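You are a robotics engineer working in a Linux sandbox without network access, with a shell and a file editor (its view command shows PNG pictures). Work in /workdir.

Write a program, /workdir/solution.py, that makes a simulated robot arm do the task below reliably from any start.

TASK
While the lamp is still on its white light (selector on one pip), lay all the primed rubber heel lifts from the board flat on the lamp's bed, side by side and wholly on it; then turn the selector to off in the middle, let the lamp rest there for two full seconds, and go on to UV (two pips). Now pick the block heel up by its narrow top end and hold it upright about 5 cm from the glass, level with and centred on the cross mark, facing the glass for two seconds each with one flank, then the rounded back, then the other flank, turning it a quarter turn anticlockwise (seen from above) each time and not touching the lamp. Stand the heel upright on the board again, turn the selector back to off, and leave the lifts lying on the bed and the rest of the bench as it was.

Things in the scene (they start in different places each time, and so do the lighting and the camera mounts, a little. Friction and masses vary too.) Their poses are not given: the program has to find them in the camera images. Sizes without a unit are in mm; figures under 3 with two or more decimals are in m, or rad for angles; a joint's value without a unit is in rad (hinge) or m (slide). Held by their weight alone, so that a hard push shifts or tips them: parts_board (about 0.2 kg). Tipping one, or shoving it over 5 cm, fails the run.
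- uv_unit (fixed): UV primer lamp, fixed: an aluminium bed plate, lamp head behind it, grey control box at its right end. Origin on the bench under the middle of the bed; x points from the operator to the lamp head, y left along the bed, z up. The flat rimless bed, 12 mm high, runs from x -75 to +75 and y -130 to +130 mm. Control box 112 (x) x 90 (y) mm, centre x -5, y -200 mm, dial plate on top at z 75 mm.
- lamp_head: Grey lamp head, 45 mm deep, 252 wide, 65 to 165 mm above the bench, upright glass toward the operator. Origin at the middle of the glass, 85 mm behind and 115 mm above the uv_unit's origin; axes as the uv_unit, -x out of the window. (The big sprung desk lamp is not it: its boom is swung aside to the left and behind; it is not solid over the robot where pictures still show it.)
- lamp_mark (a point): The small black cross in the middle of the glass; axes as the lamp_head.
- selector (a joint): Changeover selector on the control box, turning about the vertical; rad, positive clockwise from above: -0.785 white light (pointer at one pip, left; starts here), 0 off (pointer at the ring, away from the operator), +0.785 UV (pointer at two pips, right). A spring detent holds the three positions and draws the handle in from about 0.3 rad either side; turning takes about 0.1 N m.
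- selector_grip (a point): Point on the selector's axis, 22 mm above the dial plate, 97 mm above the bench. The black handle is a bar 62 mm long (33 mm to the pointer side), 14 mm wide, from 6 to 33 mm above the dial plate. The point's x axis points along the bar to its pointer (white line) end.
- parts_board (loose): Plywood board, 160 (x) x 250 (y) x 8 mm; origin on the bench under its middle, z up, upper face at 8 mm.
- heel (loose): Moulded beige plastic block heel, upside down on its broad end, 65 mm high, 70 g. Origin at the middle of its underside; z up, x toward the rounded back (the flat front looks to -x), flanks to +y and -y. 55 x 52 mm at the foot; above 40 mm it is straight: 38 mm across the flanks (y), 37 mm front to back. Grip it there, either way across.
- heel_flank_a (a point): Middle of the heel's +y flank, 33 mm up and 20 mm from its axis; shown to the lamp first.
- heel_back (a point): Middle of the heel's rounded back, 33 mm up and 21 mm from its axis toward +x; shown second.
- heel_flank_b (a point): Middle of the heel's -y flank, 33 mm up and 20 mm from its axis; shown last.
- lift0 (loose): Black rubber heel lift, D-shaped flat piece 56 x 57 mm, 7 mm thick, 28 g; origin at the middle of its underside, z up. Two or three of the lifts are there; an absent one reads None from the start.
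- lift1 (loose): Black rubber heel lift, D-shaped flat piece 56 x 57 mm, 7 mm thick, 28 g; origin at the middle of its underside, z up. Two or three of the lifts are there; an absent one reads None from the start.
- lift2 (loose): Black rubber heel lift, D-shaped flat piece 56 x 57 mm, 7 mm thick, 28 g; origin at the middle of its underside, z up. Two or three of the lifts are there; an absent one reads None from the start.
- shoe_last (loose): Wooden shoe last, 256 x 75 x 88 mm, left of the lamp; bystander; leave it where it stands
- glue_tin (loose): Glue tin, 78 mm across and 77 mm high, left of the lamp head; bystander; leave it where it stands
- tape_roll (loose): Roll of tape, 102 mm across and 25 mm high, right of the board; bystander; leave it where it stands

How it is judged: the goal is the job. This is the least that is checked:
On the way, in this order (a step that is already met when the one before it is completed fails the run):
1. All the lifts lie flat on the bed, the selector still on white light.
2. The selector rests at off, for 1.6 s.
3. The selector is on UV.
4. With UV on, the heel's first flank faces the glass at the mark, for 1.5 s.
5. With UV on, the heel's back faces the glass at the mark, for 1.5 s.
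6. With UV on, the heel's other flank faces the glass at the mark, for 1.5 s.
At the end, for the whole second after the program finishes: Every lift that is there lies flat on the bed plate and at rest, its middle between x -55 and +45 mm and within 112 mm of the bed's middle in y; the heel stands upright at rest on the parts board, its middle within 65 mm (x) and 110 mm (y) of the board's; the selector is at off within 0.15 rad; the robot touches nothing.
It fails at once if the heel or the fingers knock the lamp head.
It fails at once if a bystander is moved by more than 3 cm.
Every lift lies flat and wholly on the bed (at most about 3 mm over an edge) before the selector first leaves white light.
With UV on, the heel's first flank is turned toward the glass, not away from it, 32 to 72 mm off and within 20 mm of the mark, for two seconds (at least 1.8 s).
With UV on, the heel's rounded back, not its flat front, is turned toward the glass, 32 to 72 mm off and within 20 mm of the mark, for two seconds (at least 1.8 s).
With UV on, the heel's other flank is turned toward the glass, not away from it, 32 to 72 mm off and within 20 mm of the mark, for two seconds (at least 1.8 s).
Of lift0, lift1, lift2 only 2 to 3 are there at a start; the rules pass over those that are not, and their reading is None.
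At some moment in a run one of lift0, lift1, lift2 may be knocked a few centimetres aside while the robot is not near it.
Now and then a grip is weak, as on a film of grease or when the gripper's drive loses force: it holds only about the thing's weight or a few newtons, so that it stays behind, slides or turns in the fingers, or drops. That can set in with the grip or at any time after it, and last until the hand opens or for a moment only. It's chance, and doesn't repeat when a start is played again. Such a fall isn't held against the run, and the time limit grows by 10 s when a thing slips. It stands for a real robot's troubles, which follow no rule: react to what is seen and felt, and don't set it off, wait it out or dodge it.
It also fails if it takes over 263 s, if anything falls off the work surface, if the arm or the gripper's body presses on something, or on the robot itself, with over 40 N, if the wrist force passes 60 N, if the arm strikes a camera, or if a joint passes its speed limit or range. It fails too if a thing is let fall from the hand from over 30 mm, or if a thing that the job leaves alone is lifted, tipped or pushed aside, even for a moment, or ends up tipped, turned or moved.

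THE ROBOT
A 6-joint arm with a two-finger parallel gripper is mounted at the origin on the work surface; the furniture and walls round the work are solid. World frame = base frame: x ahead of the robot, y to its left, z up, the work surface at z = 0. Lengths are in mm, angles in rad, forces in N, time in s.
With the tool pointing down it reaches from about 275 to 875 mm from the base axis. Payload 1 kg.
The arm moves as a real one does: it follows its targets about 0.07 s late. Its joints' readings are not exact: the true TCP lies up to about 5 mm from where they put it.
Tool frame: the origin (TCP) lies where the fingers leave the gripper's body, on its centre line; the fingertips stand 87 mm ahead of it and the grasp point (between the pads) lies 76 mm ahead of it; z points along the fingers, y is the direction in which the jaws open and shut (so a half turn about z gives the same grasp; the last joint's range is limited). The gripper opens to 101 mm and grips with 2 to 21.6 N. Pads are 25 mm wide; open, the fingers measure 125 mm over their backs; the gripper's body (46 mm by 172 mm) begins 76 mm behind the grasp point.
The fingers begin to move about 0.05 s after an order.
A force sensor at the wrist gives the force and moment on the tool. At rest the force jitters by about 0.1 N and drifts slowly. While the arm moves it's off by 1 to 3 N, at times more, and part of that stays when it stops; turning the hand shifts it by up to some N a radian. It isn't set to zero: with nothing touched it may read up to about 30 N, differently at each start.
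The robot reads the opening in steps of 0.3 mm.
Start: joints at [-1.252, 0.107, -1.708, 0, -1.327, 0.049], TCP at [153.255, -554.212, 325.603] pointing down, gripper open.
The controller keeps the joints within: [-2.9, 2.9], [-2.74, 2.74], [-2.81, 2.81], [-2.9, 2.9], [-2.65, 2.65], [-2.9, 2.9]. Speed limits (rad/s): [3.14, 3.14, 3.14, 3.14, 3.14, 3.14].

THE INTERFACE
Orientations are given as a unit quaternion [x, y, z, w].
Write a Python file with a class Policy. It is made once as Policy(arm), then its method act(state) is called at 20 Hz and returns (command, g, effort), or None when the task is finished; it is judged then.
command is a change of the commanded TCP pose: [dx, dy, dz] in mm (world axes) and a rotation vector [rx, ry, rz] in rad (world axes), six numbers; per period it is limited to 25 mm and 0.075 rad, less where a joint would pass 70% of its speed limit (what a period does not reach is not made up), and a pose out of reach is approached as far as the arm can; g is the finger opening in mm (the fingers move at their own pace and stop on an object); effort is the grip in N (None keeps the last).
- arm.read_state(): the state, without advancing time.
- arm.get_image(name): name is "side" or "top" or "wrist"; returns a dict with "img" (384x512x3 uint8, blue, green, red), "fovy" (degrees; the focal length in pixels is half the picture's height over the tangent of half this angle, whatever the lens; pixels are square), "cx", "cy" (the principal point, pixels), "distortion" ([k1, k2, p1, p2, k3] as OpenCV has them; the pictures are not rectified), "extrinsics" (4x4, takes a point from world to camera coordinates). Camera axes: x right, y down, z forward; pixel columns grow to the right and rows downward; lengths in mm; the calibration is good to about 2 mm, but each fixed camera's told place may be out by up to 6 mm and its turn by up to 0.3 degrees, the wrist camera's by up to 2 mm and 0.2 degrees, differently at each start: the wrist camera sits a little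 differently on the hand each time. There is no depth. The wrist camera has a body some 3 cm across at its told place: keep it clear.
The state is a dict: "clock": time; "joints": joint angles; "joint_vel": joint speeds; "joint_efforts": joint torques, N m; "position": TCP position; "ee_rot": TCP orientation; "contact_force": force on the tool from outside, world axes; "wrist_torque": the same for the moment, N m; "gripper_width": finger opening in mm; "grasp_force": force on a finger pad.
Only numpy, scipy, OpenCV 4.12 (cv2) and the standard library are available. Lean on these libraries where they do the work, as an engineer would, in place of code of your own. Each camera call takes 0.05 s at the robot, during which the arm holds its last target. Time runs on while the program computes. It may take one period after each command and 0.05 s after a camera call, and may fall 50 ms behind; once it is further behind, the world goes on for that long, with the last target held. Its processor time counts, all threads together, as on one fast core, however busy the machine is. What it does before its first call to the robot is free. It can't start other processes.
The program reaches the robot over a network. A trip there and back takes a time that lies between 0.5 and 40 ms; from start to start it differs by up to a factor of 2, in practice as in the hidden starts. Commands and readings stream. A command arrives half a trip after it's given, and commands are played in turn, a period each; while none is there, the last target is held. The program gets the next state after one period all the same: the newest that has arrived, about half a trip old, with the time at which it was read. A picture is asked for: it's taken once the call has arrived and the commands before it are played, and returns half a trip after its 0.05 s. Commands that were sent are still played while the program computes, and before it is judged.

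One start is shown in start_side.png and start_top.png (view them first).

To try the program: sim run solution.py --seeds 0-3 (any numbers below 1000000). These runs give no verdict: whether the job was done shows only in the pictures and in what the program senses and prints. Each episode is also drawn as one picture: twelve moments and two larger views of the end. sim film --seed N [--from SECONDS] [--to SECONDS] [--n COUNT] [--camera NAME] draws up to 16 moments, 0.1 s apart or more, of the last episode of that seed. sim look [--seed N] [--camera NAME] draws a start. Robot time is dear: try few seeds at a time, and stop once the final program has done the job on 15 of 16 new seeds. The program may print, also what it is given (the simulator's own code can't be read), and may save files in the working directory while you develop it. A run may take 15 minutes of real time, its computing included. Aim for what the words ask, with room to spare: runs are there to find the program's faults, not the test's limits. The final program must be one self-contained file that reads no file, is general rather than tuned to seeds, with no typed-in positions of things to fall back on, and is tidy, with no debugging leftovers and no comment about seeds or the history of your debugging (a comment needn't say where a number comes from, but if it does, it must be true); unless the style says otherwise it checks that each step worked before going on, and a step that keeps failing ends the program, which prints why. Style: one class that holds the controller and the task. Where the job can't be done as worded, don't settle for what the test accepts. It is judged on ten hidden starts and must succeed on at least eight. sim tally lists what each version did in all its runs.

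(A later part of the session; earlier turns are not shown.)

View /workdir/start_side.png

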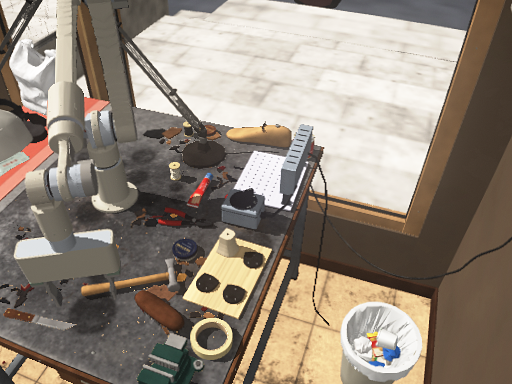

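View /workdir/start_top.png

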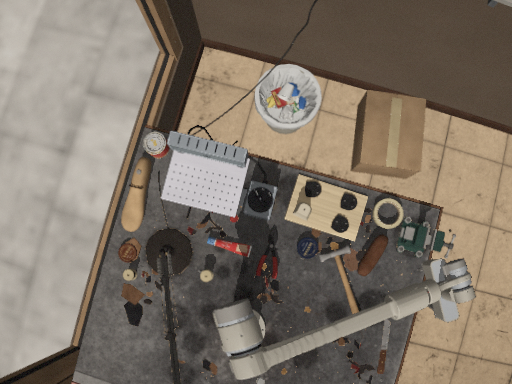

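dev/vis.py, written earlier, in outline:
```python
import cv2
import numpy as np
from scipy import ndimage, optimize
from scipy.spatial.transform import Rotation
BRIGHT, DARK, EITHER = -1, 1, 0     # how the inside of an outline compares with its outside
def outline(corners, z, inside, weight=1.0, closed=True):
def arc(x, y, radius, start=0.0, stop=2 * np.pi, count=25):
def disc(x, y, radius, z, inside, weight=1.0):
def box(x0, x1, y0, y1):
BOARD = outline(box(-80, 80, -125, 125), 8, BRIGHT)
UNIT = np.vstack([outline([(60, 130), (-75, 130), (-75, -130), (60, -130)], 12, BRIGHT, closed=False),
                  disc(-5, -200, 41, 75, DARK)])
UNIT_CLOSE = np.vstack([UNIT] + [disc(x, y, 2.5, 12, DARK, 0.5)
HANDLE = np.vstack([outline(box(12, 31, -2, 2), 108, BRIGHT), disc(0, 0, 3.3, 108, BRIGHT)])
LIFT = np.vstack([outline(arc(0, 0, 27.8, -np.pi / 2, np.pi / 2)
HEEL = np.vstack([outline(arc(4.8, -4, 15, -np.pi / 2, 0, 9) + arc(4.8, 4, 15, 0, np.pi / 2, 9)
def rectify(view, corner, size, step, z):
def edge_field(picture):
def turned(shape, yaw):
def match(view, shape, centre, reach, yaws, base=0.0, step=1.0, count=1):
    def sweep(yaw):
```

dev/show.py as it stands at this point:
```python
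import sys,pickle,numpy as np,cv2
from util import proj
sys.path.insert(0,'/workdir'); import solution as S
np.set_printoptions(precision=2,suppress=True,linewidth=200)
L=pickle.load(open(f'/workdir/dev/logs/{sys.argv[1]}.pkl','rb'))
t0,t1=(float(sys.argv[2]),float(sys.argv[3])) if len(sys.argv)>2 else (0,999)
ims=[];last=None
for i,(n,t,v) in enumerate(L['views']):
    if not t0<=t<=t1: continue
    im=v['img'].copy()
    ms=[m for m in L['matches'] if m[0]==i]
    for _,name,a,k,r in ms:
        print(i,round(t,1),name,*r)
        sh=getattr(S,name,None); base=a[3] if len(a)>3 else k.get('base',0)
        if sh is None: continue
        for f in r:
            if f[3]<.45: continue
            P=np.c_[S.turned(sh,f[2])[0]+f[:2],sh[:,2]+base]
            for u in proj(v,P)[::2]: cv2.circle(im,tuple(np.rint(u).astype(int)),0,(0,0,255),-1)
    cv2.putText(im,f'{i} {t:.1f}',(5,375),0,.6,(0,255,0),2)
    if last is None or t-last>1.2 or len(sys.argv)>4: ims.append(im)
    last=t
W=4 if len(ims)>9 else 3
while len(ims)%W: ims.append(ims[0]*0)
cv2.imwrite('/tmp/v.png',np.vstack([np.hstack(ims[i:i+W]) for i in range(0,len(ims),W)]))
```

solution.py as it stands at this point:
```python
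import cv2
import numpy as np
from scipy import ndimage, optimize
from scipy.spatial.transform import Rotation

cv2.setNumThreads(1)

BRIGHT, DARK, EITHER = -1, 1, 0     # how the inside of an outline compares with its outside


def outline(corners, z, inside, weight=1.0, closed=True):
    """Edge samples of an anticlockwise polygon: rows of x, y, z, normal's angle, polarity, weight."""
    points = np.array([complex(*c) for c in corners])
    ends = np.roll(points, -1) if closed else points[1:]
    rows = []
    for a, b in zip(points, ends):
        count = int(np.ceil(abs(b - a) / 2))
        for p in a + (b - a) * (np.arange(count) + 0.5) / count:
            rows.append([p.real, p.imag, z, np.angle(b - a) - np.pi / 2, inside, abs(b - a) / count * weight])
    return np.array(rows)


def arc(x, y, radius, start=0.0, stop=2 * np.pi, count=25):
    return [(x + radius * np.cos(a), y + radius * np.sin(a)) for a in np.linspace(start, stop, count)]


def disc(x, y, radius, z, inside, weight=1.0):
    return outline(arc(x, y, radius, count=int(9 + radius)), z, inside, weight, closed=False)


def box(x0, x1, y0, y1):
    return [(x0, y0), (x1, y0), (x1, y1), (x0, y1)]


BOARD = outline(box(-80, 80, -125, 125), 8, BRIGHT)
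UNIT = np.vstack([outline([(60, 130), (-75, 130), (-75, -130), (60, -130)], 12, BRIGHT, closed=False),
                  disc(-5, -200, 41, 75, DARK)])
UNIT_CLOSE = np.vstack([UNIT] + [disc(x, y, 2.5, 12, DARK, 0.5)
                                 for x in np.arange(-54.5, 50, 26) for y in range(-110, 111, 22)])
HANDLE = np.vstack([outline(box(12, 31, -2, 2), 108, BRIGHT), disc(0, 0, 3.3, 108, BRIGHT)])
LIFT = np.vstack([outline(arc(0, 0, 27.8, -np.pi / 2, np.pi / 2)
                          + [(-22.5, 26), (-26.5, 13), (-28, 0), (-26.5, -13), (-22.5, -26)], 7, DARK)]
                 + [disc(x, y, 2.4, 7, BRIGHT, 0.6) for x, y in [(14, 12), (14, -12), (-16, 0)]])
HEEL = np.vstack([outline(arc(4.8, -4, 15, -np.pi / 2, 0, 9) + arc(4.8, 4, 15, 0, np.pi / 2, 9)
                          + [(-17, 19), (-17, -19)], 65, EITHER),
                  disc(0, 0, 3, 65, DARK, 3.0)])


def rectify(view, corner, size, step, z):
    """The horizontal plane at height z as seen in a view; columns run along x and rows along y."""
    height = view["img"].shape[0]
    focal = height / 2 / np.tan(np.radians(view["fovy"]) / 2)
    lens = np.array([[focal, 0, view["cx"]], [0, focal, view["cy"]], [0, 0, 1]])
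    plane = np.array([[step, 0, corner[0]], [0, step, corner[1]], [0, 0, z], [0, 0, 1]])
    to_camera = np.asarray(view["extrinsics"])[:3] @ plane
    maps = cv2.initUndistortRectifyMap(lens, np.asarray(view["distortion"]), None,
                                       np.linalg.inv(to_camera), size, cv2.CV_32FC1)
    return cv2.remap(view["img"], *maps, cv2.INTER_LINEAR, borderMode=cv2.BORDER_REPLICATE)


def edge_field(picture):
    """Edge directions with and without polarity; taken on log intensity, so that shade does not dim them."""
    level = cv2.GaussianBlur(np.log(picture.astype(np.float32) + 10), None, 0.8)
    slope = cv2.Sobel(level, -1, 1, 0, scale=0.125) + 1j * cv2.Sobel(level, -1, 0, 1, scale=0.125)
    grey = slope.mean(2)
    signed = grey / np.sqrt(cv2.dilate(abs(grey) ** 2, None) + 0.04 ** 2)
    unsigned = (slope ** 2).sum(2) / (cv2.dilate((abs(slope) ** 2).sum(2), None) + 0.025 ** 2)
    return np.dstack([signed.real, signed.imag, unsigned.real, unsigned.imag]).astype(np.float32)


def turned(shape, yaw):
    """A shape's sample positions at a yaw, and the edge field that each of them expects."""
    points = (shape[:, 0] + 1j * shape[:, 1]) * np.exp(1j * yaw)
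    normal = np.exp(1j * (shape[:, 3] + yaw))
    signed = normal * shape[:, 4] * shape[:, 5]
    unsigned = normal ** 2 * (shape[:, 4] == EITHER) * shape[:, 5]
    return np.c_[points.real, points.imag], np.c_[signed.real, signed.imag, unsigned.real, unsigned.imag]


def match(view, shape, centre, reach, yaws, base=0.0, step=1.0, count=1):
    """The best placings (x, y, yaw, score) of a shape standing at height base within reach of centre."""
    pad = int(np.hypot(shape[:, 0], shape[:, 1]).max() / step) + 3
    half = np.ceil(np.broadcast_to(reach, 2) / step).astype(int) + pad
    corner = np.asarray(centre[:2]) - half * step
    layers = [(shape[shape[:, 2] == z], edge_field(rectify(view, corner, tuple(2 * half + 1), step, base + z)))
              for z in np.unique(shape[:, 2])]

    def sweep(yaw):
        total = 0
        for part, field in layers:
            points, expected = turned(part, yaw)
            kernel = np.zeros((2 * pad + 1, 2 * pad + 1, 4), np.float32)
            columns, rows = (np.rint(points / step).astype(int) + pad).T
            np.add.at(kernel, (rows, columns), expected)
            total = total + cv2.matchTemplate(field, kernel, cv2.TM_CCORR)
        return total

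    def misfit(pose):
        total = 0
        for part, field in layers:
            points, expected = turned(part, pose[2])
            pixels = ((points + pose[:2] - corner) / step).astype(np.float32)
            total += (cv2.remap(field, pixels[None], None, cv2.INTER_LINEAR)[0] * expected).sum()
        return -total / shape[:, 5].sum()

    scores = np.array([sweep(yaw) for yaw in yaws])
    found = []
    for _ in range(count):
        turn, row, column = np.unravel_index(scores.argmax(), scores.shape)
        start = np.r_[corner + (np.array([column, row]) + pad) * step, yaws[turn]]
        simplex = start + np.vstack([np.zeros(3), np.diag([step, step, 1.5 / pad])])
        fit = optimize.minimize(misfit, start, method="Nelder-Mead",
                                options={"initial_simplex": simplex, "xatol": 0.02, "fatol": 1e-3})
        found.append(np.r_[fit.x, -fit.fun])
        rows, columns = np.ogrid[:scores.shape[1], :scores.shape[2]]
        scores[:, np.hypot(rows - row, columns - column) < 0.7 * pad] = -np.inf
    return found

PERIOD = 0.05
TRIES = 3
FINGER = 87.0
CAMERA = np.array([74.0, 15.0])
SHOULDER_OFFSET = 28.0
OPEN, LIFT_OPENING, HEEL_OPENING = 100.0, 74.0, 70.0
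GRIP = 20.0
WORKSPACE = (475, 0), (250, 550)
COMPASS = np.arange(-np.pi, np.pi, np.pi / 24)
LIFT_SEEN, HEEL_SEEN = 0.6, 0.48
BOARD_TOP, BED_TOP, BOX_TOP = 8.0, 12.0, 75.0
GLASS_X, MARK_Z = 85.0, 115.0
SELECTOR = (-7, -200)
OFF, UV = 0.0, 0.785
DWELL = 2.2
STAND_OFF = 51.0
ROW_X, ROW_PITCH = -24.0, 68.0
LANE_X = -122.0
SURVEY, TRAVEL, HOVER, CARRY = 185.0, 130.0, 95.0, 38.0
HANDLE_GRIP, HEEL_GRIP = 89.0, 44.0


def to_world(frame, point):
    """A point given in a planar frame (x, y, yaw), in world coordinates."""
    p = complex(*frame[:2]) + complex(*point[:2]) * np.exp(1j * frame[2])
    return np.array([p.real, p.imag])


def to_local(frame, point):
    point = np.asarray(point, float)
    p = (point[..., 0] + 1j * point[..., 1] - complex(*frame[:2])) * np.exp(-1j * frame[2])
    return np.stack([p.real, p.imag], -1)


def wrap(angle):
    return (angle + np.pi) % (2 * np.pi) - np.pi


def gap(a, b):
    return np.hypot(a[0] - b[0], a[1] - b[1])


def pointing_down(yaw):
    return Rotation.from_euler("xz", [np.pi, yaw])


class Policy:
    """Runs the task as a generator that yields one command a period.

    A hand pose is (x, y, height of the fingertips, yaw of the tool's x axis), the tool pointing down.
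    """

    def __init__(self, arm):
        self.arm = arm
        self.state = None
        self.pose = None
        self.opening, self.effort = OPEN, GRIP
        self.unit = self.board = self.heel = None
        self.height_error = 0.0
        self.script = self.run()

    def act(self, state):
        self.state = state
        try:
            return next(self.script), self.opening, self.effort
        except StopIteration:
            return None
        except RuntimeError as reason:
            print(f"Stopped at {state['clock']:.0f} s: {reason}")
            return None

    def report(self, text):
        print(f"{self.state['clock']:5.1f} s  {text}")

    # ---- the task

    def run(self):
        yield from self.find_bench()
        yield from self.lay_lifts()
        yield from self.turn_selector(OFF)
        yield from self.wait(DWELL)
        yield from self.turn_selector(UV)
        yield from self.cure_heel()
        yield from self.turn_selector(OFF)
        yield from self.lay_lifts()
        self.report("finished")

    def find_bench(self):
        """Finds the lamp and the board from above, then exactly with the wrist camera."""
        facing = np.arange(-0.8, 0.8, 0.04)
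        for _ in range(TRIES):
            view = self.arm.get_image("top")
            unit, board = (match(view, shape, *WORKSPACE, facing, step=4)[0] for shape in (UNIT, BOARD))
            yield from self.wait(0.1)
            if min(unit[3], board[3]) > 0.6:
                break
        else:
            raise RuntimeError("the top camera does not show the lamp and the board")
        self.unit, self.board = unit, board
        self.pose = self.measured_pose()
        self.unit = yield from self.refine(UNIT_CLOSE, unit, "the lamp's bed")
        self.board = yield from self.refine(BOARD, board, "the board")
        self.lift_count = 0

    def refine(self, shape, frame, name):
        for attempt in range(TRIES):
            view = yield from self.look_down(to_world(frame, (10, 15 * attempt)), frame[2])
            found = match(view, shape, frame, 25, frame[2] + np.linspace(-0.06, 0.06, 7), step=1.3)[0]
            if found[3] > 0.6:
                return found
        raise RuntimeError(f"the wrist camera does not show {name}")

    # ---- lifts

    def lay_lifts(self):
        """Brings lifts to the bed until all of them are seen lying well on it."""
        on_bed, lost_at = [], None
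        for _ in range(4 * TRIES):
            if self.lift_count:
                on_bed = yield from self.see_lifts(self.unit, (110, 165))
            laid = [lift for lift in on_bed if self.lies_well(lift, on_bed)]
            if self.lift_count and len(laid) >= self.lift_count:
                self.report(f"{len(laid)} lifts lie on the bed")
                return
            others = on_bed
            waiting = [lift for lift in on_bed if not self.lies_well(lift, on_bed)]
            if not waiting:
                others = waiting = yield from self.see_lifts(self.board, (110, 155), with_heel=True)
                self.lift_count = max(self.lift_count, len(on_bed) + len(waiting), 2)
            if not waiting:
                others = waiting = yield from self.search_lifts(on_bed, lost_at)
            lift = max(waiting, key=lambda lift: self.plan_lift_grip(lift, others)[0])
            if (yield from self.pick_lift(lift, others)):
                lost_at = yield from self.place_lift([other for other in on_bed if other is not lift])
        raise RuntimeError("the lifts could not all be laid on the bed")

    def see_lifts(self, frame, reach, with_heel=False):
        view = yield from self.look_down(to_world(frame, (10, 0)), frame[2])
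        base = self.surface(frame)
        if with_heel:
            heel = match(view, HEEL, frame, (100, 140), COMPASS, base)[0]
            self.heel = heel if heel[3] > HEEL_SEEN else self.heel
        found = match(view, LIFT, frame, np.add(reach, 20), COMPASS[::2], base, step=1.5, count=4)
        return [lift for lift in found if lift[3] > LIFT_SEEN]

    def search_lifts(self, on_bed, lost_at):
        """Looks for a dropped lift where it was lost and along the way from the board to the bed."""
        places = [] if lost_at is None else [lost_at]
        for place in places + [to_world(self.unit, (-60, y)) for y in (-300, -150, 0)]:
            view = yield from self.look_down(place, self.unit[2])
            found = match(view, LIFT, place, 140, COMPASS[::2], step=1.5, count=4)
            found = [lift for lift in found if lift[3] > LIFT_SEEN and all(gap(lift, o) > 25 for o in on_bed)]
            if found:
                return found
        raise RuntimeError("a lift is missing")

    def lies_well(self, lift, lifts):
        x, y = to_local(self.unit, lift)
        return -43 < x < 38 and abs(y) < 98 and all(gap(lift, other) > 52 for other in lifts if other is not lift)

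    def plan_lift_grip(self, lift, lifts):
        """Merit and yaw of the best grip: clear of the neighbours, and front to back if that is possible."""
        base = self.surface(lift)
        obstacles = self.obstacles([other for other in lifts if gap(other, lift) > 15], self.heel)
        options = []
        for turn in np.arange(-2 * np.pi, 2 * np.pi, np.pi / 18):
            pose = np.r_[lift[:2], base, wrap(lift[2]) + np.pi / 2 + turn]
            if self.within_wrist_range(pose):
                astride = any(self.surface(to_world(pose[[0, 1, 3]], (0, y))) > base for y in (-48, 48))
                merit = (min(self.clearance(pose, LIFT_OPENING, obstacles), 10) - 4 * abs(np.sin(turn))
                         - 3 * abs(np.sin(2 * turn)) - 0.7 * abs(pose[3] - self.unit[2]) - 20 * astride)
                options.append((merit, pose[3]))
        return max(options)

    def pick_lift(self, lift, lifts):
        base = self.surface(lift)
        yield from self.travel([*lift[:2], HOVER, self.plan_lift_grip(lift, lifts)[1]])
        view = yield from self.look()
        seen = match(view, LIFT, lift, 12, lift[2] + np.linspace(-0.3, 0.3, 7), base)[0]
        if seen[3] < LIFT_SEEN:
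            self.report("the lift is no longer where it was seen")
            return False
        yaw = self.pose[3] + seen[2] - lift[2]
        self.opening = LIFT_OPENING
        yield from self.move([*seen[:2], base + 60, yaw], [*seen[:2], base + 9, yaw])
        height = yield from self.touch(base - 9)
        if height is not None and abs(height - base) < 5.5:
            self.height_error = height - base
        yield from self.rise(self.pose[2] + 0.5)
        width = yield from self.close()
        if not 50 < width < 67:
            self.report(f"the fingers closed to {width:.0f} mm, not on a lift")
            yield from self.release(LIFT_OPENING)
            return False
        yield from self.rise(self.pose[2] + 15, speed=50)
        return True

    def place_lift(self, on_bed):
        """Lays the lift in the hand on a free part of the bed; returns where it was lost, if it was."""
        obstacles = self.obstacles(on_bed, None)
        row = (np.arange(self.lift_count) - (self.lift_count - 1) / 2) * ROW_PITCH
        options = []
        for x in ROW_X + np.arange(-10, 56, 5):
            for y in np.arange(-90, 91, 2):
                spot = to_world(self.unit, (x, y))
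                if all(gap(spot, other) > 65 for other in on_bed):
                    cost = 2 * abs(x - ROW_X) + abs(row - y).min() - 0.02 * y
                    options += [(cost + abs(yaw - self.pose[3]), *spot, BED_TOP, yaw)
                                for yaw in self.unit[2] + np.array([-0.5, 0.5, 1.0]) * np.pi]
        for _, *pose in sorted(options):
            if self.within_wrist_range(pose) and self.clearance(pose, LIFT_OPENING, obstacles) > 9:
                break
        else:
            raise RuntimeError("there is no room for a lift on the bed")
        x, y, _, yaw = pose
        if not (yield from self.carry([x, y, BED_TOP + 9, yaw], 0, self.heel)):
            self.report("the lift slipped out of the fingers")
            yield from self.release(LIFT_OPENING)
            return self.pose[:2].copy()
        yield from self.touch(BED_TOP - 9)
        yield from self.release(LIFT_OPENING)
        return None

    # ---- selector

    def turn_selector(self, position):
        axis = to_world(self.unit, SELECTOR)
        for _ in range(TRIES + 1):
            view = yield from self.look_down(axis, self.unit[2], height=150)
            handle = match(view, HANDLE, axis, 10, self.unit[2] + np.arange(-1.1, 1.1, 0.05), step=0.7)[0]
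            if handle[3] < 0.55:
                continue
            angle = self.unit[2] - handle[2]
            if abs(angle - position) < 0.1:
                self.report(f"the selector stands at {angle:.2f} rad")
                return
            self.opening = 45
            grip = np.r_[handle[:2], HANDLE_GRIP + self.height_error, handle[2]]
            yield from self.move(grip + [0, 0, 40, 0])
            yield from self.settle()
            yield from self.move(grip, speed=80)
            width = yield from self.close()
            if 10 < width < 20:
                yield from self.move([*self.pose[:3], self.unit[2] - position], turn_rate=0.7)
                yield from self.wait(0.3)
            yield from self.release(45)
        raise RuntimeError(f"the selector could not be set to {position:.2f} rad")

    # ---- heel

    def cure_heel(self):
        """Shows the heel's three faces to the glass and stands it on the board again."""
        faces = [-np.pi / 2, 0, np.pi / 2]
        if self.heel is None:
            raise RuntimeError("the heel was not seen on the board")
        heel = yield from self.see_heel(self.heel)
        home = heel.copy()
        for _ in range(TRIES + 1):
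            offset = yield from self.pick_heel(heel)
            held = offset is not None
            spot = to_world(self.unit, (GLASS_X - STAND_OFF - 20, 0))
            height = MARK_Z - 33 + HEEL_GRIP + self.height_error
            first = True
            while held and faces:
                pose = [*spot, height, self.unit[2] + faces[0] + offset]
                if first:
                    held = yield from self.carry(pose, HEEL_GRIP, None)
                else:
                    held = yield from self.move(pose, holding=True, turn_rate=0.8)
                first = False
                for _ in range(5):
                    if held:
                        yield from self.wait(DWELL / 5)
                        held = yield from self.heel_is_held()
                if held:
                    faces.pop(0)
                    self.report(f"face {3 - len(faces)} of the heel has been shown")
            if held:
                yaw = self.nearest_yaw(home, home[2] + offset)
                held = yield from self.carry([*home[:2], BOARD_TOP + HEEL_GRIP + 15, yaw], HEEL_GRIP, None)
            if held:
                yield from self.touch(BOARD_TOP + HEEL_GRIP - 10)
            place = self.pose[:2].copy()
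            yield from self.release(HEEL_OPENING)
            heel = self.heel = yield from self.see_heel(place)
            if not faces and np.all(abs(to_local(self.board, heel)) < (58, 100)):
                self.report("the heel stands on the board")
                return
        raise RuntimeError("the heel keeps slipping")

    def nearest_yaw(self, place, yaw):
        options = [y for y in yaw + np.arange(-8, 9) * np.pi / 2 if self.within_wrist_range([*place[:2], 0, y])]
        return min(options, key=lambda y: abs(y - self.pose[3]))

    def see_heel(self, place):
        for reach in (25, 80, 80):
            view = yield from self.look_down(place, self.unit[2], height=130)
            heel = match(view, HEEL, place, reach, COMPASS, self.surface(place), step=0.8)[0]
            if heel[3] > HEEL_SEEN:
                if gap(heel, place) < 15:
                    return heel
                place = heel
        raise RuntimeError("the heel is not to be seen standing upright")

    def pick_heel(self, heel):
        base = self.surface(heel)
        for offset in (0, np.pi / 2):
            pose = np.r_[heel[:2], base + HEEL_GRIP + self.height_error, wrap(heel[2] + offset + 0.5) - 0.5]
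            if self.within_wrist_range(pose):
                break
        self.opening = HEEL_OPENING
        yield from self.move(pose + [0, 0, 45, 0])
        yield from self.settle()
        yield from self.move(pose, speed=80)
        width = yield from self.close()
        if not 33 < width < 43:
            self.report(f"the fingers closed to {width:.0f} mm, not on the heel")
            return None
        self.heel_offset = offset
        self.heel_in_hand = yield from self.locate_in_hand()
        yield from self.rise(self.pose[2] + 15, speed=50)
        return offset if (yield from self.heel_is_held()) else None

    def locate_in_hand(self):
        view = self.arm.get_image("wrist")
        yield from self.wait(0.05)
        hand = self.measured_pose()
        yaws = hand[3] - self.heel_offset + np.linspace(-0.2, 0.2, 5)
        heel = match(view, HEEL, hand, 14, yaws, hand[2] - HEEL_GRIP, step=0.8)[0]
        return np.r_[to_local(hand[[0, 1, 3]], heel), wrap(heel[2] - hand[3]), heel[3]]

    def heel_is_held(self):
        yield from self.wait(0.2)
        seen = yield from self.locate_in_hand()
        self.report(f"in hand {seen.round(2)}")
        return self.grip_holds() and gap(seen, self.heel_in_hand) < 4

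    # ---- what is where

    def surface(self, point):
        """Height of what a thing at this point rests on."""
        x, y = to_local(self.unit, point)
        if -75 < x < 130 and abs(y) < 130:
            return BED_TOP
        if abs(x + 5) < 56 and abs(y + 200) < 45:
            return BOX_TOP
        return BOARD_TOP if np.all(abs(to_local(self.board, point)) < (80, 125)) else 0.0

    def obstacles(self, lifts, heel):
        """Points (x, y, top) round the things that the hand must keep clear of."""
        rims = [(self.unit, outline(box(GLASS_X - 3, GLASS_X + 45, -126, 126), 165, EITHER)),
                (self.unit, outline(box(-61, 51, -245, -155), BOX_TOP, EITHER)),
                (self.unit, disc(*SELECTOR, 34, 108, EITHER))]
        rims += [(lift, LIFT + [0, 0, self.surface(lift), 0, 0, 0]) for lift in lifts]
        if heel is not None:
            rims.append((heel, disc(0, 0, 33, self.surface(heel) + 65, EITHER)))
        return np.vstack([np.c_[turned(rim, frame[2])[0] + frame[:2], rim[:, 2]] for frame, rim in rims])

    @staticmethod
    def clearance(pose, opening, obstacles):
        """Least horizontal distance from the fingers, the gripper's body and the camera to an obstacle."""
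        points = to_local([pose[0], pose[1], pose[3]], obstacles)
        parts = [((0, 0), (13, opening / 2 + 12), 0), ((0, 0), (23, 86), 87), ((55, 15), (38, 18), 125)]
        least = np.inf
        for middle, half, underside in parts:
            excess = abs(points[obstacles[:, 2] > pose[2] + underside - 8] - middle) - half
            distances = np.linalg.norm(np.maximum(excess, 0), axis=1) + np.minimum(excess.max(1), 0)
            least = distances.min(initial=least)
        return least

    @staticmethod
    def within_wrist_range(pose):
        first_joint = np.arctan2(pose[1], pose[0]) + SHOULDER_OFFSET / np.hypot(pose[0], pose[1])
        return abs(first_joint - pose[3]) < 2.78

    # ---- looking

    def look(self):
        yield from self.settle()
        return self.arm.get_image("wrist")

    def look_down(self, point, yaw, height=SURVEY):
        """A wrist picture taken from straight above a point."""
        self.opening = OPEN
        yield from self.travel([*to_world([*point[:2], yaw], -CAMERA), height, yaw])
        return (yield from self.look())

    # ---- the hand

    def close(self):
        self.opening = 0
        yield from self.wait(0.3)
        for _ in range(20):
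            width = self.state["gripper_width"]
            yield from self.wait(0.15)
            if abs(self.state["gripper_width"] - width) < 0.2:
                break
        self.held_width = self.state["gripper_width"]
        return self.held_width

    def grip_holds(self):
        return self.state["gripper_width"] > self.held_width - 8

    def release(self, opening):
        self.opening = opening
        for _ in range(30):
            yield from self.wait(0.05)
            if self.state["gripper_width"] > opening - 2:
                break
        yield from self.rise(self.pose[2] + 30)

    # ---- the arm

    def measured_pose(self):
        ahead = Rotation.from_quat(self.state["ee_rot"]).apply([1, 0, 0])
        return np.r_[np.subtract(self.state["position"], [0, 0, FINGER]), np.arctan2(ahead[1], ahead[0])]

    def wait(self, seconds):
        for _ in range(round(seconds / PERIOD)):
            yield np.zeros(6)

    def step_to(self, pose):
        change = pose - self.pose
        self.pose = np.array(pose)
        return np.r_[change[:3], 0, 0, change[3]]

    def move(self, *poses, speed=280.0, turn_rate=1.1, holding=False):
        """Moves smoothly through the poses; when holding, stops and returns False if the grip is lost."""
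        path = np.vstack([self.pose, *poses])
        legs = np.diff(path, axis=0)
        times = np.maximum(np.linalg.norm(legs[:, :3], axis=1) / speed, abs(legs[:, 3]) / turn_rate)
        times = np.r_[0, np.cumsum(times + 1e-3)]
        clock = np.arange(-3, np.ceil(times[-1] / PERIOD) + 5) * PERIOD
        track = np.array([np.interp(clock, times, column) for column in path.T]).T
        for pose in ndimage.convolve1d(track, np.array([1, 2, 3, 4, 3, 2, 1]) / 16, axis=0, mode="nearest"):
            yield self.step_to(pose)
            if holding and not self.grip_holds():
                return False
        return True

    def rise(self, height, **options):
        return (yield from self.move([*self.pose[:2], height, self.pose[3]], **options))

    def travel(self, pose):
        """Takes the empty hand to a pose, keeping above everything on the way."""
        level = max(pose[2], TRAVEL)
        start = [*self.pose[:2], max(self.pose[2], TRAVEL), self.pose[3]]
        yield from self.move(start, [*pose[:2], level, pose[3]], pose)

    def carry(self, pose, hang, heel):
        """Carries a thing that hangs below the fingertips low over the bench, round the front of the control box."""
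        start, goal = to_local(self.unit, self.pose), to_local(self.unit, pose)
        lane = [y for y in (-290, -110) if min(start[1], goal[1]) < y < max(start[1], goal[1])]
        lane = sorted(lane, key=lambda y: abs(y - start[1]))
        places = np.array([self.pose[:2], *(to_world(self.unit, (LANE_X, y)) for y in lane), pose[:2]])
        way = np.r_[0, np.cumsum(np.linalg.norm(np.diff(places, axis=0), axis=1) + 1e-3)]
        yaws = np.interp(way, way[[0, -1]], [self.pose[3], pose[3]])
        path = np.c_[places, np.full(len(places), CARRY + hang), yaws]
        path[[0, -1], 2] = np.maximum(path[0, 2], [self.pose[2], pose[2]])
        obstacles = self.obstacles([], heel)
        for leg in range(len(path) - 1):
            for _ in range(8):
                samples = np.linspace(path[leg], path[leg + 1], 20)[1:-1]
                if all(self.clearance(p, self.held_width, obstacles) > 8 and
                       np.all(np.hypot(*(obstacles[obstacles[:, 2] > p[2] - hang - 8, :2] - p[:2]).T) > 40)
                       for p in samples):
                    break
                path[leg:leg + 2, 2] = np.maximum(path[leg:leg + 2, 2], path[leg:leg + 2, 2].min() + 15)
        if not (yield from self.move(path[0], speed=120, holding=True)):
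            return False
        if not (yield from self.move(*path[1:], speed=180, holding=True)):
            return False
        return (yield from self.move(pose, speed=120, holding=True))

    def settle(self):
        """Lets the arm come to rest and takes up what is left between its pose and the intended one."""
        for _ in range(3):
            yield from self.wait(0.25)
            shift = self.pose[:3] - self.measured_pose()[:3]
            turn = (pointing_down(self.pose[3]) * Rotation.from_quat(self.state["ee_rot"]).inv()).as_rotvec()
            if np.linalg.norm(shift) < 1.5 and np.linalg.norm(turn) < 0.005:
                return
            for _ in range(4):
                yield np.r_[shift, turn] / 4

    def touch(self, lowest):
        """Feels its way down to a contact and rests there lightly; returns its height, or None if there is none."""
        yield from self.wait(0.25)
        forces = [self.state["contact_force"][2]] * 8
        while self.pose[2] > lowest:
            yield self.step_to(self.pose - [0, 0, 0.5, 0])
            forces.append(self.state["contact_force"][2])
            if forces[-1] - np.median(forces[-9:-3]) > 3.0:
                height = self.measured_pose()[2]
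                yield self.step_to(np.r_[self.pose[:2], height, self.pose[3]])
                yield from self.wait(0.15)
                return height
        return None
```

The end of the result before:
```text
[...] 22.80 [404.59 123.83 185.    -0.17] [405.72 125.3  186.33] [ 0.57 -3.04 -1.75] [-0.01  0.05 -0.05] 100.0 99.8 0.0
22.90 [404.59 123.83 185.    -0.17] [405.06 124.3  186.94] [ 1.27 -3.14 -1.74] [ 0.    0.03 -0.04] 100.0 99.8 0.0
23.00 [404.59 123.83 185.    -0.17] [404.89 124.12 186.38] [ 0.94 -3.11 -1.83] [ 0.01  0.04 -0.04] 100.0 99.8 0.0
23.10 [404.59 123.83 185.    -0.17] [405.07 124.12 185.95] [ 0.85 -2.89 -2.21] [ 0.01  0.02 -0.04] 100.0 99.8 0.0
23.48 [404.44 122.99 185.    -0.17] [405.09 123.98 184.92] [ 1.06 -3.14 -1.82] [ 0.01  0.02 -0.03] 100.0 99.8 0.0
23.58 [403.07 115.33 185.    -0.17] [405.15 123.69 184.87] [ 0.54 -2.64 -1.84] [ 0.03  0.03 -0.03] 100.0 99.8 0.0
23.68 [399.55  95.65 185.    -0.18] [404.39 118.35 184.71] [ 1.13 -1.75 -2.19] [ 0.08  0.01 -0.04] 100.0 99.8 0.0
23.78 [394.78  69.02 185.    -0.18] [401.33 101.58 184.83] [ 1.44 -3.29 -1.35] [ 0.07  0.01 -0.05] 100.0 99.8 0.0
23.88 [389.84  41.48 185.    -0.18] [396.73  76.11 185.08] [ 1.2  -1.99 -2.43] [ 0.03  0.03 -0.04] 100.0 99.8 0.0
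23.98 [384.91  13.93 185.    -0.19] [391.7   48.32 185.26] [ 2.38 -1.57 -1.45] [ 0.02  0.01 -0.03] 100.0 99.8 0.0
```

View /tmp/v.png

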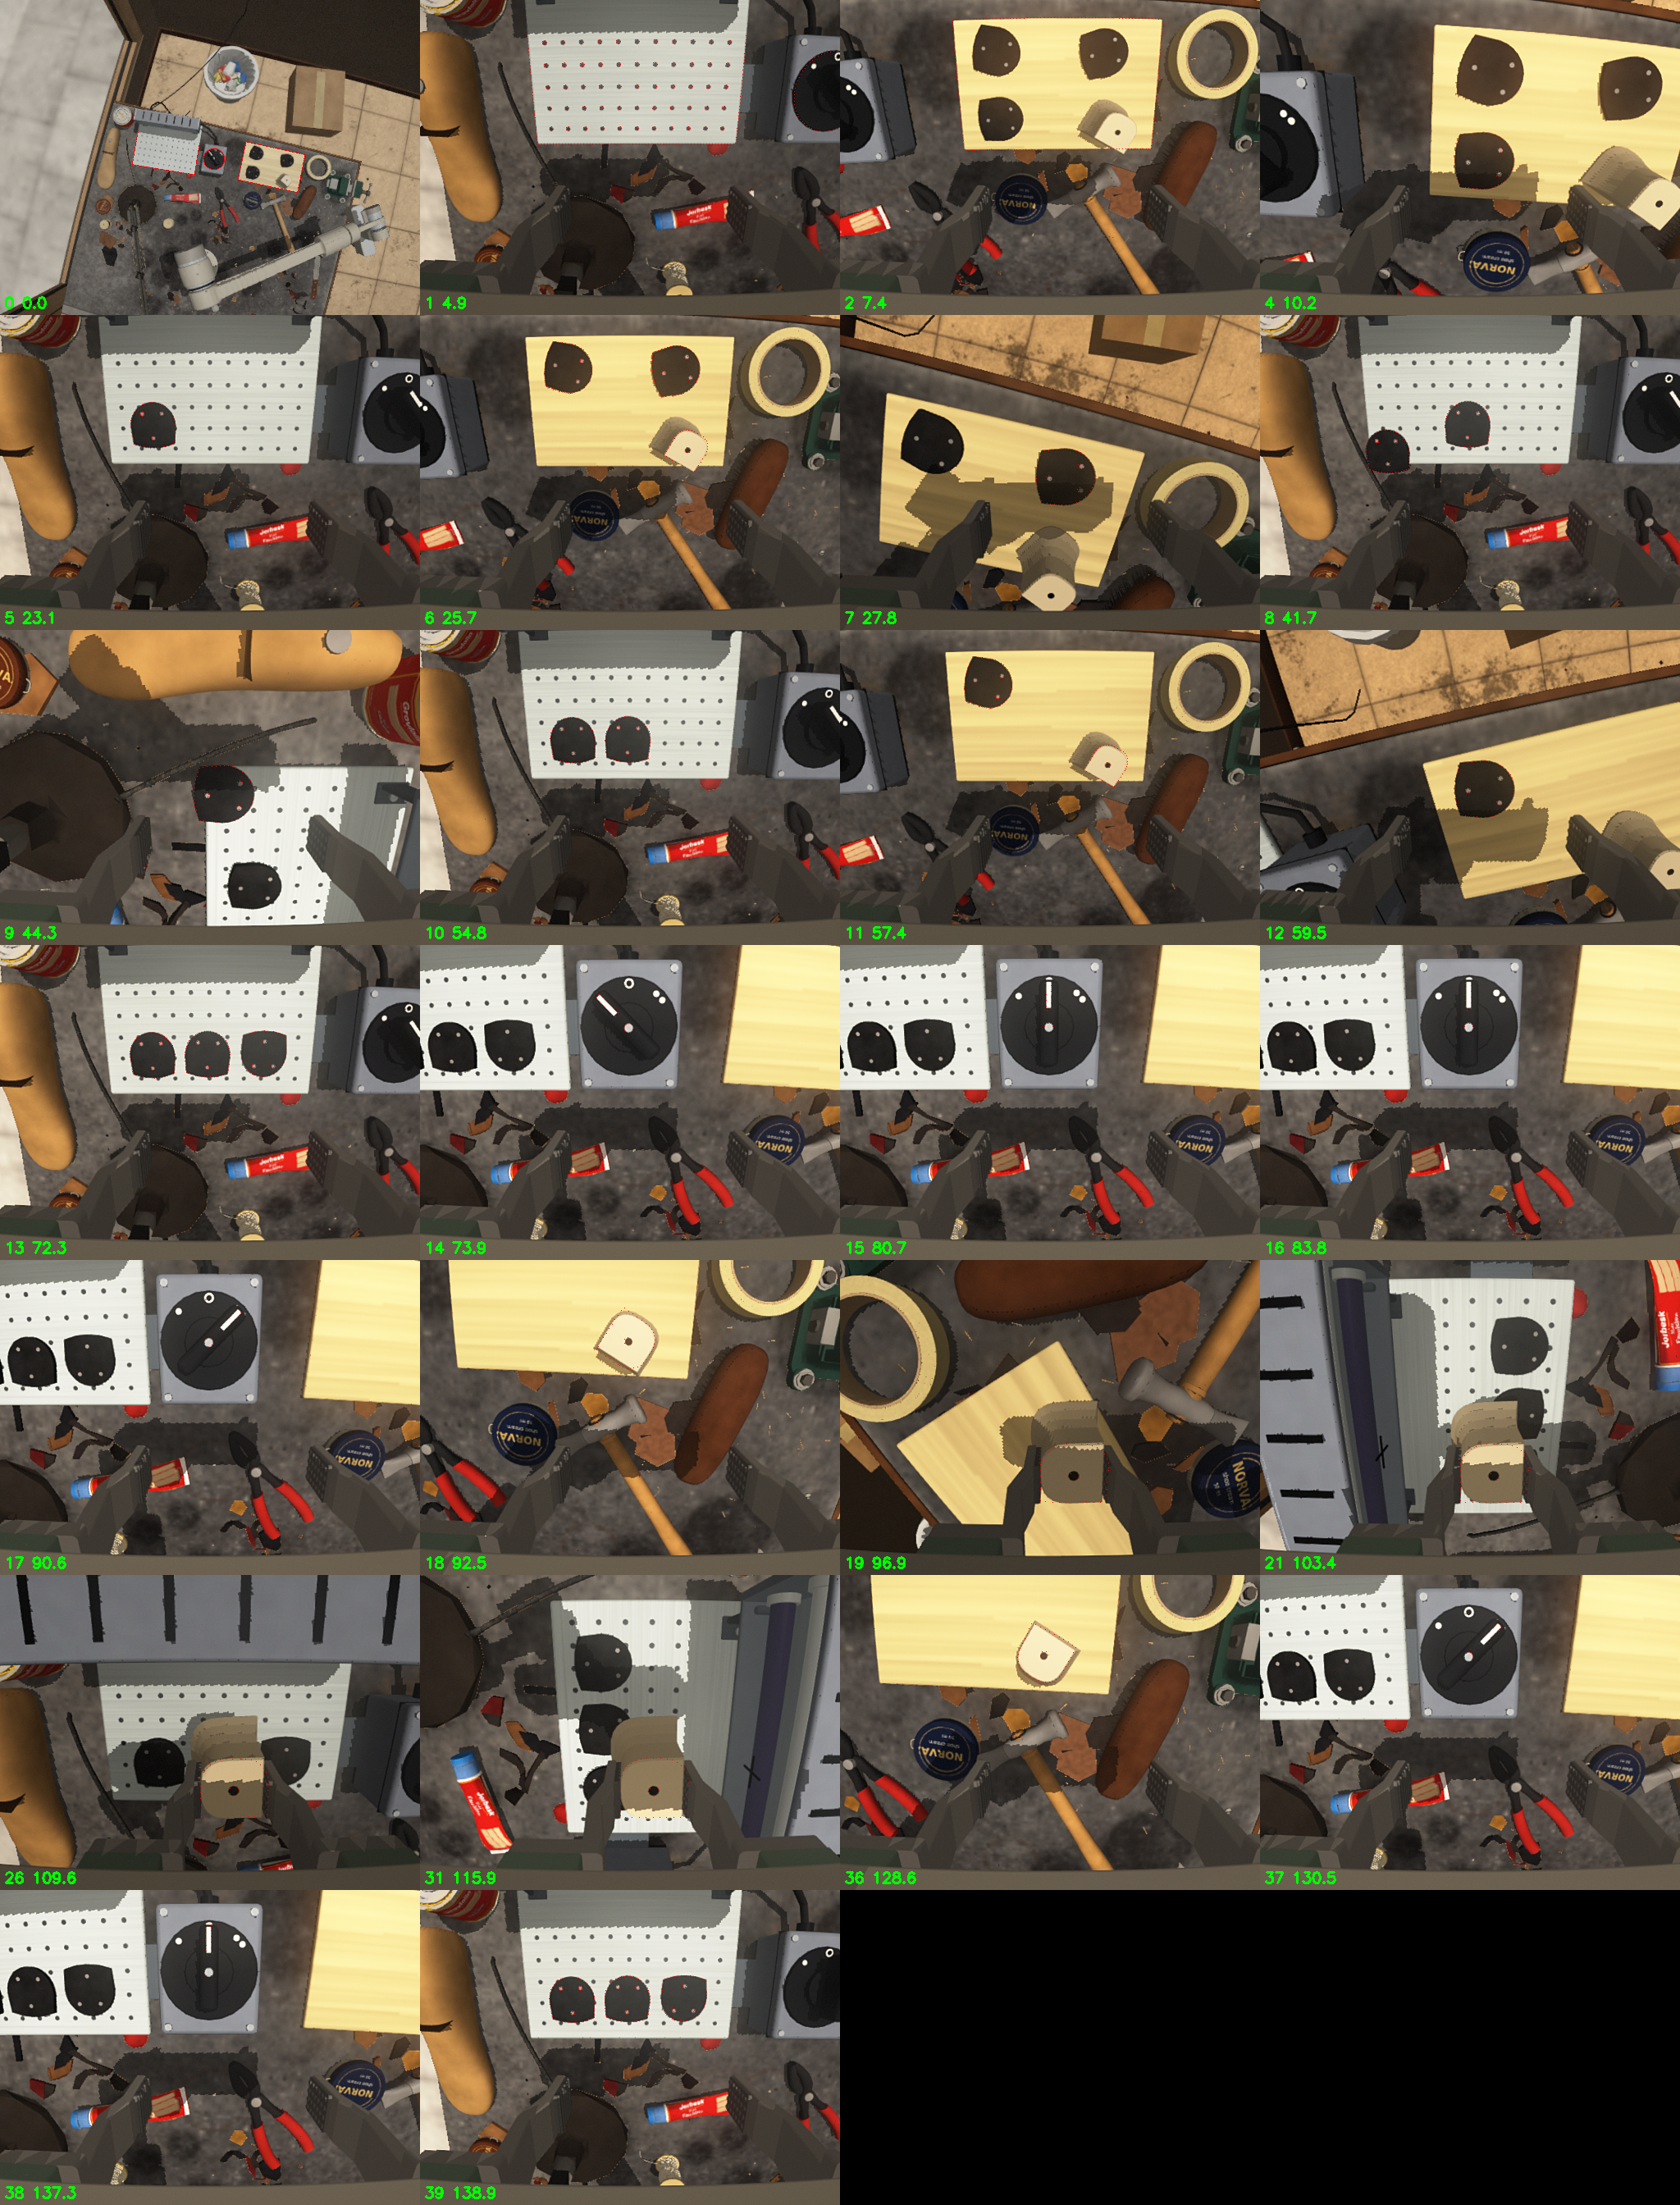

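```bash
cd /workdir/dev; cat > h1.py <<'E'
from vis import *
import pickle
L=pickle.load(open('logs/192332.pkl','rb'))
out=[]
for i,base in [(3,8),(18,8),(36,8),(19,8),(21,82),(26,82)]:
    v=L['views'][i][2]; r=[m for m in L['matches'] if m[0]==i and m[1]=='HEEL'][0][4][0]
    p=rectify(v,r[:2]-40,(320,320),.25,base+65)
    f=edge_field(rectify(v,r[:2]-40,(100,100),.8,base+65))
    m=cv2.resize((np.hypot(f[...,2],f[...,3])*255).astype(np.uint8),(320,320),interpolation=0)
    for q in turned(HEEL,-.76 if i<20 else r[2]+1.57)[0]: cv2.circle(p,tuple(((q+40)*4).astype(int)),1,(0,0,255),-1)
    out.append(np.vstack([p,cv2.cvtColor(m,cv2.COLOR_GRAY2BGR)]))
cv2.imwrite('/tmp/v.png',np.hstack(out))
E
python3 h1.py
```

View /tmp/v.png

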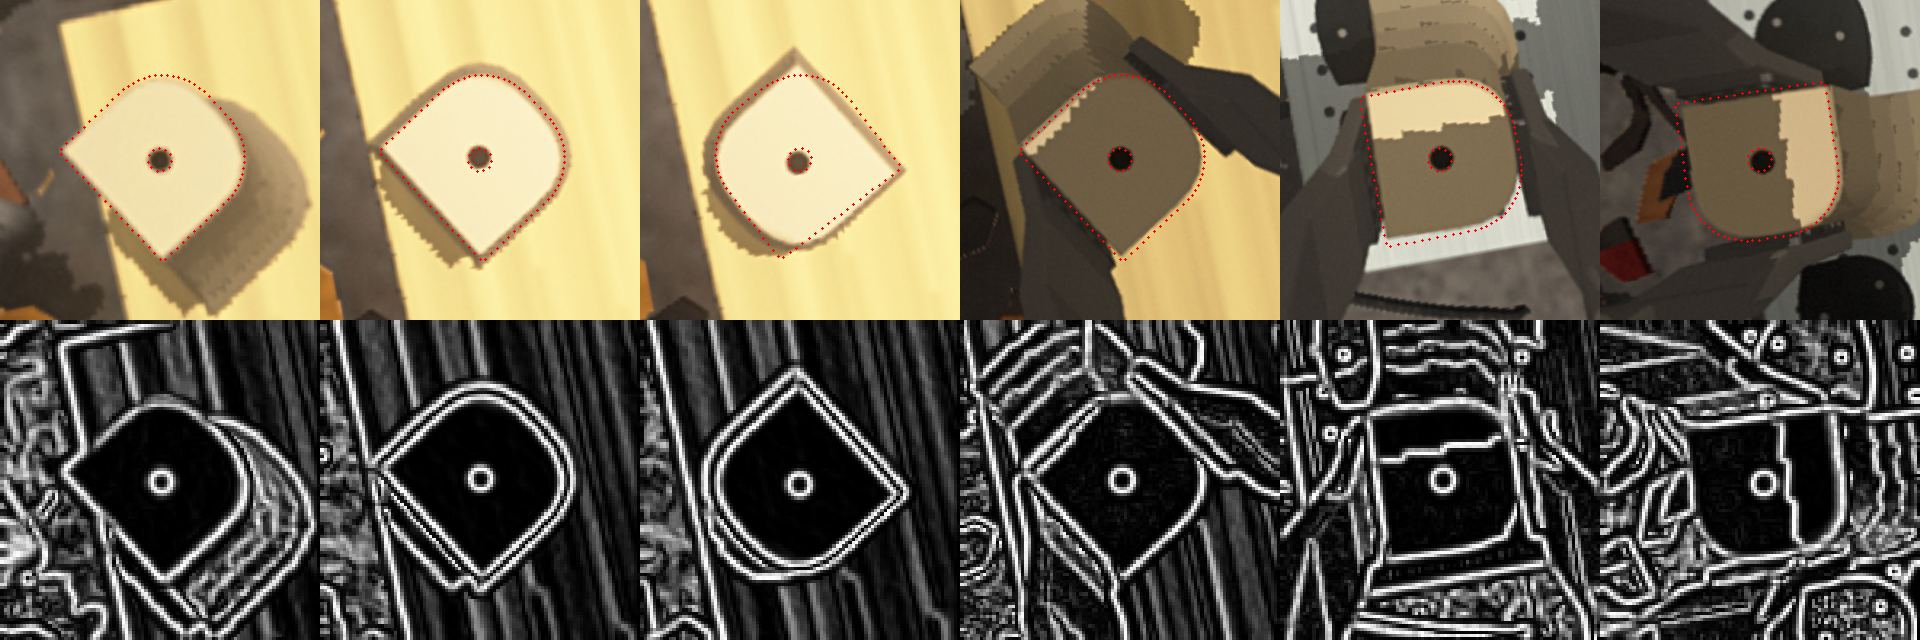

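```bash
cd /workdir/dev; cat > h2.py <<'E'
from vis import *
import pickle
np.set_printoptions(precision=2,suppress=True,linewidth=200)
L=pickle.load(open('logs/192332.pkl','rb'))
D=[(L['views'][i][2],8,[m for m in L['matches'] if m[0]==i and m[1]=='HEEL'][0][4][0][:2],y) for i,y in [(3,-.76),(18,-.76),(36,2.4),(19,-.76)]]
D+=[(L['views'][i][2],82,(485,125),y) for i,y in [(21,-.17),(26,1.4),(31,2.97)]]
for t,p,y in [(92332,(337,-353.5),-.76),(23750,(421.5,-358.7),.55),(15279,(443.7,-244.2),-.65)]:
    sh,log=pickle.load(open(f'p1_{t}.pkl','rb')); S={s[0]:s[1] for s in sh}
    D+=[(S['board_wrist'],8,p,y),(S['boardlow_wrist'],8,p,y)]
def heel(f,b,w,r,neg=0,cw=1):
    parts=[outline(arc(b-r,r-w,r,-np.pi/2,0,9)+arc(b-r,w-r,r,0,np.pi/2,9)+[(-f,w),(-f,-w)],65,EITHER),disc(0,0,3,65,DARK,3.)]
    o=parts[0]; o[np.minimum(abs(o[:,0]),abs(o[:,1]))>9,5]*=cw
    if neg: parts+=[outline(arc(-3,s*4,14,s*np.radians(115),s*np.radians(155),4),65,EITHER,-neg,closed=False) for s in (1,-1)]
    return np.vstack(parts)
def sc(H,d,dy=0): return match(d[0],H,d[2],3,d[3]+dy+np.array([-.06,0,.06]),d[1],step=.8)[0]
if __name__=='__main__':
    r=optimize.minimize(lambda p:-np.mean([sc(heel(*p),d)[3] for d in D]),[16.5,19,18,14],method='Powell',options=dict(maxfev=150,xtol=.05),bounds=[(15,18),(17.5,20.5),(17,19.5),(11,17)]); print(r.x,r.fun)
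    for neg,cw in [(0,1),(2,1),(3,2)]:
        H=heel(*r.x,neg,cw); print(neg,cw)
        for d in D: print(np.array([sc(H,d,k*np.pi/2)[3] for k in range(4)])*H[:,5].sum()/H[:,5].clip(0).sum(),sc(H,d))
E
python3 h2.py
```

```text
[16.34 18.27 18.46 13.61] -0.7569962854870076
0 1
[0.76 0.53 0.46 0.49] [ 336.78 -353.14   -0.74    0.76]
[0.85 0.56 0.5  0.56] [ 336.14 -352.22   -0.74    0.85]
[0.84 0.6  0.51 0.59] [ 338.06 -347.17    2.41    0.84]
[0.75 0.61 0.48 0.49] [ 337.5  -353.53   -0.75    0.75]
[0.76 0.53 0.49 0.51] [485.68 123.42  -0.14   0.76]
[0.76 0.5  0.48 0.49] [486.45 126.25   1.43   0.76]
[0.72 0.47 0.46 0.49] [483.69 126.97   3.02   0.72]
[0.77 0.53 0.49 0.5 ] [ 336.91 -353.22   -0.74    0.77]
[0.61 0.44 0.43 0.42] [ 337.4  -353.32   -0.73    0.61]
[0.75 0.45 0.45 0.43] [ 421.2  -358.58    0.57    0.75]
[0.7  0.52 0.48 0.48] [ 422.35 -357.94    0.56    0.7 ]
[0.8  0.5  0.49 0.49] [ 443.36 -244.55   -0.67    0.8 ]
[0.76 0.49 0.45 0.5 ] [ 443.99 -244.31   -0.68    0.76]
2 1
[0.76 0.47 0.41 0.45] [ 336.78 -353.14   -0.74    0.95]
[0.84 0.53 0.47 0.54] [ 336.13 -352.24   -0.74    1.06]
[0.83 0.57 0.48 0.57] [ 338.06 -347.14    2.4     1.05]
[0.74 0.58 0.45 0.46] [ 337.49 -353.55   -0.75    0.94]
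[0.76 0.5  0.45 0.48] [485.71 123.41  -0.14   0.96]
[0.75 0.47 0.42 0.48] [486.45 126.26   1.43   0.95]
[0.72 0.45 0.42 0.48] [483.66 126.98   3.01   0.91]
[0.77 0.48 0.41 0.47] [ 336.96 -353.25   -0.74    0.97]
[0.65 0.45 0.39 0.39] [ 337.43 -353.29   -0.73    0.83]
[0.74 0.39 0.36 0.4 ] [ 421.2  -358.54    0.57    0.94]
[0.69 0.46 0.42 0.45] [ 422.35 -357.94    0.56    0.88]
[0.8  0.47 0.41 0.46] [ 443.39 -244.55   -0.67    1.01]
[0.75 0.47 0.4  0.46] [ 444.01 -244.31   -0.68    0.95]
3 2
[0.75 0.43 0.33 0.42] [ 336.77 -353.14   -0.74    0.98]
[0.83 0.46 0.39 0.47] [ 336.18 -352.23   -0.74    1.09]
[0.83 0.5  0.39 0.5 ] [ 338.04 -347.17    2.41    1.08]
[0.71 0.52 0.34 0.4 ] [ 337.52 -353.61   -0.75    0.93]
[0.73 0.44 0.38 0.43] [485.73 123.32  -0.14   0.96]
[0.73 0.41 0.35 0.42] [486.48 126.26   1.43   0.95]
[0.68 0.38 0.35 0.42] [483.62 127.03   3.01   0.89]
[0.76 0.44 0.33 0.42] [ 336.99 -353.2    -0.74    0.99]
[0.62 0.39 0.3  0.38] [ 337.5  -353.31   -0.73    0.81]
[0.74 0.4  0.3  0.33] [ 421.16 -358.49    0.58    0.97]
[0.68 0.41 0.34 0.4 ] [ 422.53 -357.92    0.56    0.89]
[0.79 0.43 0.33 0.41] [ 443.41 -244.63   -0.67    1.03]
[0.74 0.43 0.32 0.41] [ 444.01 -244.38   -0.68    0.97]
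```

```bash
cd /workdir; python3 - <<'E'
import re
v=open('dev/vis.py').read()
a=v.index('HEEL = np'); b=v.index('def rectify')
v=v[:a]+'''HEEL_TOP = outline(arc(4.7, -4.9, 13.6, -np.pi / 2, 0, 9) + arc(4.7, 4.9, 13.6, 0, np.pi / 2, 9)
                   + [(-16.4, 18.5), (-16.4, -18.5)], 65, EITHER)
HEEL_TOP[abs(HEEL_TOP[:, :2]).min(1) > 9, 5] *= 2      # the corners tell the back from the front
# The top's outline, its hole, and no edge where the front corners would be if they were round.
HEEL = np.vstack([HEEL_TOP, disc(0, 0, 3, 65, DARK, 3.0)]
                 + [outline(arc(-3, 4 * side, 14, 2.0 * side, 2.7 * side, 4), 65, EITHER, -3.0, closed=False)
                    for side in (1, -1)])


'''+v[b:]
v=v.replace("shape[:, 5].sum()","shape[:, 5].clip(0).sum()")
open('dev/vis.py','w').write(v)
c=open('dev/ctl.py').read()
c=c.replace('''                for _ in range(5):
                    if held:
                        yield from self.wait(DWELL / 5)
                        held = yield from self.heel_is_held()
''','''                until = self.state["clock"] + DWELL
                while held and self.state["clock"] < until:
                    held = yield from self.heel_is_held()
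''').replace('''        self.report(f"in hand {seen.round(2)}")
''','''        if gap(seen, self.heel_in_hand) > 1:
            self.report(f"in hand {seen.round(2)}")
''')
open('dev/ctl.py','w').write(c)
E
cat > dev/mk.sh <<'E'
cd /workdir; cat dev/vis.py dev/consts.py dev/ctl.py > solution.py; cat solution.py dev/wrap.py > dev/run.py
E
sh dev/mk.sh; time sim run dev/run.py --seeds 2-5
```

```text
seed 2: ran (144.57 s, 5.4 s of it while the program computed)
  peaks (forces smoothed over 0.04 s; joint_speed as a share of its limit): {'wrist_N': 6.56, 'joint_speed': 0.41}
  printed:
    tag 623750
     59.7 s  3 lifts lie on the bed
     68.1 s  the selector stands at 0.01 rad
     78.0 s  the selector stands at 0.79 rad
     84.4 s  in hand [6.39 0.34 0.2  0.27]
     99.5 s  face 1 of the heel has been shown
    104.1 s  face 2 of the heel has been shown
    108.7 s  face 3 of the heel has been shown
    119.0 s  the heel stands on the board
    127.9 s  the selector stands at 0.01 rad
    142.7 s  3 lifts lie on the bed
    142.7 s  finished
seed 3: ran (125.77 s, 5.03 s of it while the program computed)
  peaks (forces smoothed over 0.04 s; joint_speed as a share of its limit): {'wrist_N': 14.35, 'joint_speed': 0.39}
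  printed:
    tag 615279
     56.2 s  2 lifts lie on the bed
     64.6 s  the selector stands at -0.00 rad
     74.5 s  the selector stands at 0.78 rad
     80.4 s  in hand [6.77 3.7  0.03 0.33]
     94.3 s  face 1 of the heel has been shown
     98.9 s  face 2 of the heel has been shown
    103.5 s  face 3 of the heel has been shown
    113.7 s  the heel stands on the board
    122.1 s  the selector stands at -0.01 rad
    124.1 s  2 lifts lie on the bed
    124.1 s  finished
seed 4: ran (120.51 s, 5.23 s of it while the program computed)
  peaks (forces smoothed over 0.04 s; joint_speed as a share of its limit): {'wrist_N': 6.34, 'joint_speed': 0.43}
  printed:
    tag 774064
     59.1 s  3 lifts lie on the bed
     67.7 s  the selector stands at -0.00 rad
     77.7 s  the selector stands at 0.79 rad
     90.4 s  face 1 of the heel has been shown
     95.1 s  face 2 of the heel has been shown
     99.8 s  face 3 of the heel has been shown
    109.1 s  the heel stands on the board
    117.4 s  the selector stands at -0.00 rad
    118.9 s  3 lifts lie on the bed
    118.9 s  finished
seed 5: ran (105.11 s, 3.88 s of it while the program computed)
  peaks (forces smoothed over 0.04 s; joint_speed as a share of its limit): {'wrist_N': 15.33, 'joint_speed': 0.37}
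  printed:
    tag 342158
     43.0 s  2 lifts lie on the bed
     51.9 s  the selector stands at 0.00 rad
     61.8 s  the selector stands at 0.78 rad
     73.7 s  face 1 of the heel has been shown
     78.5 s  face 2 of the heel has been shown
     83.2 s  face 3 of the heel has been shown
     93.2 s  the heel stands on the board
    101.5 s  the selector stands at -0.00 rad
    103.5 s  2 lifts lie on the bed
    103.5 s  finished
seed 2 drawn, picture: /workdir/pics/film_9_2.png
seed 3 drawn, picture: /workdir/pics/film_9_3.png
seed 4 drawn, picture: /workdir/pics/film_9_4.png
seed 5 drawn, picture: /workdir/pics/film_9_5.png
4 run

real	3m57.063s
user	0m0.044s
sys	0m0.013s
```

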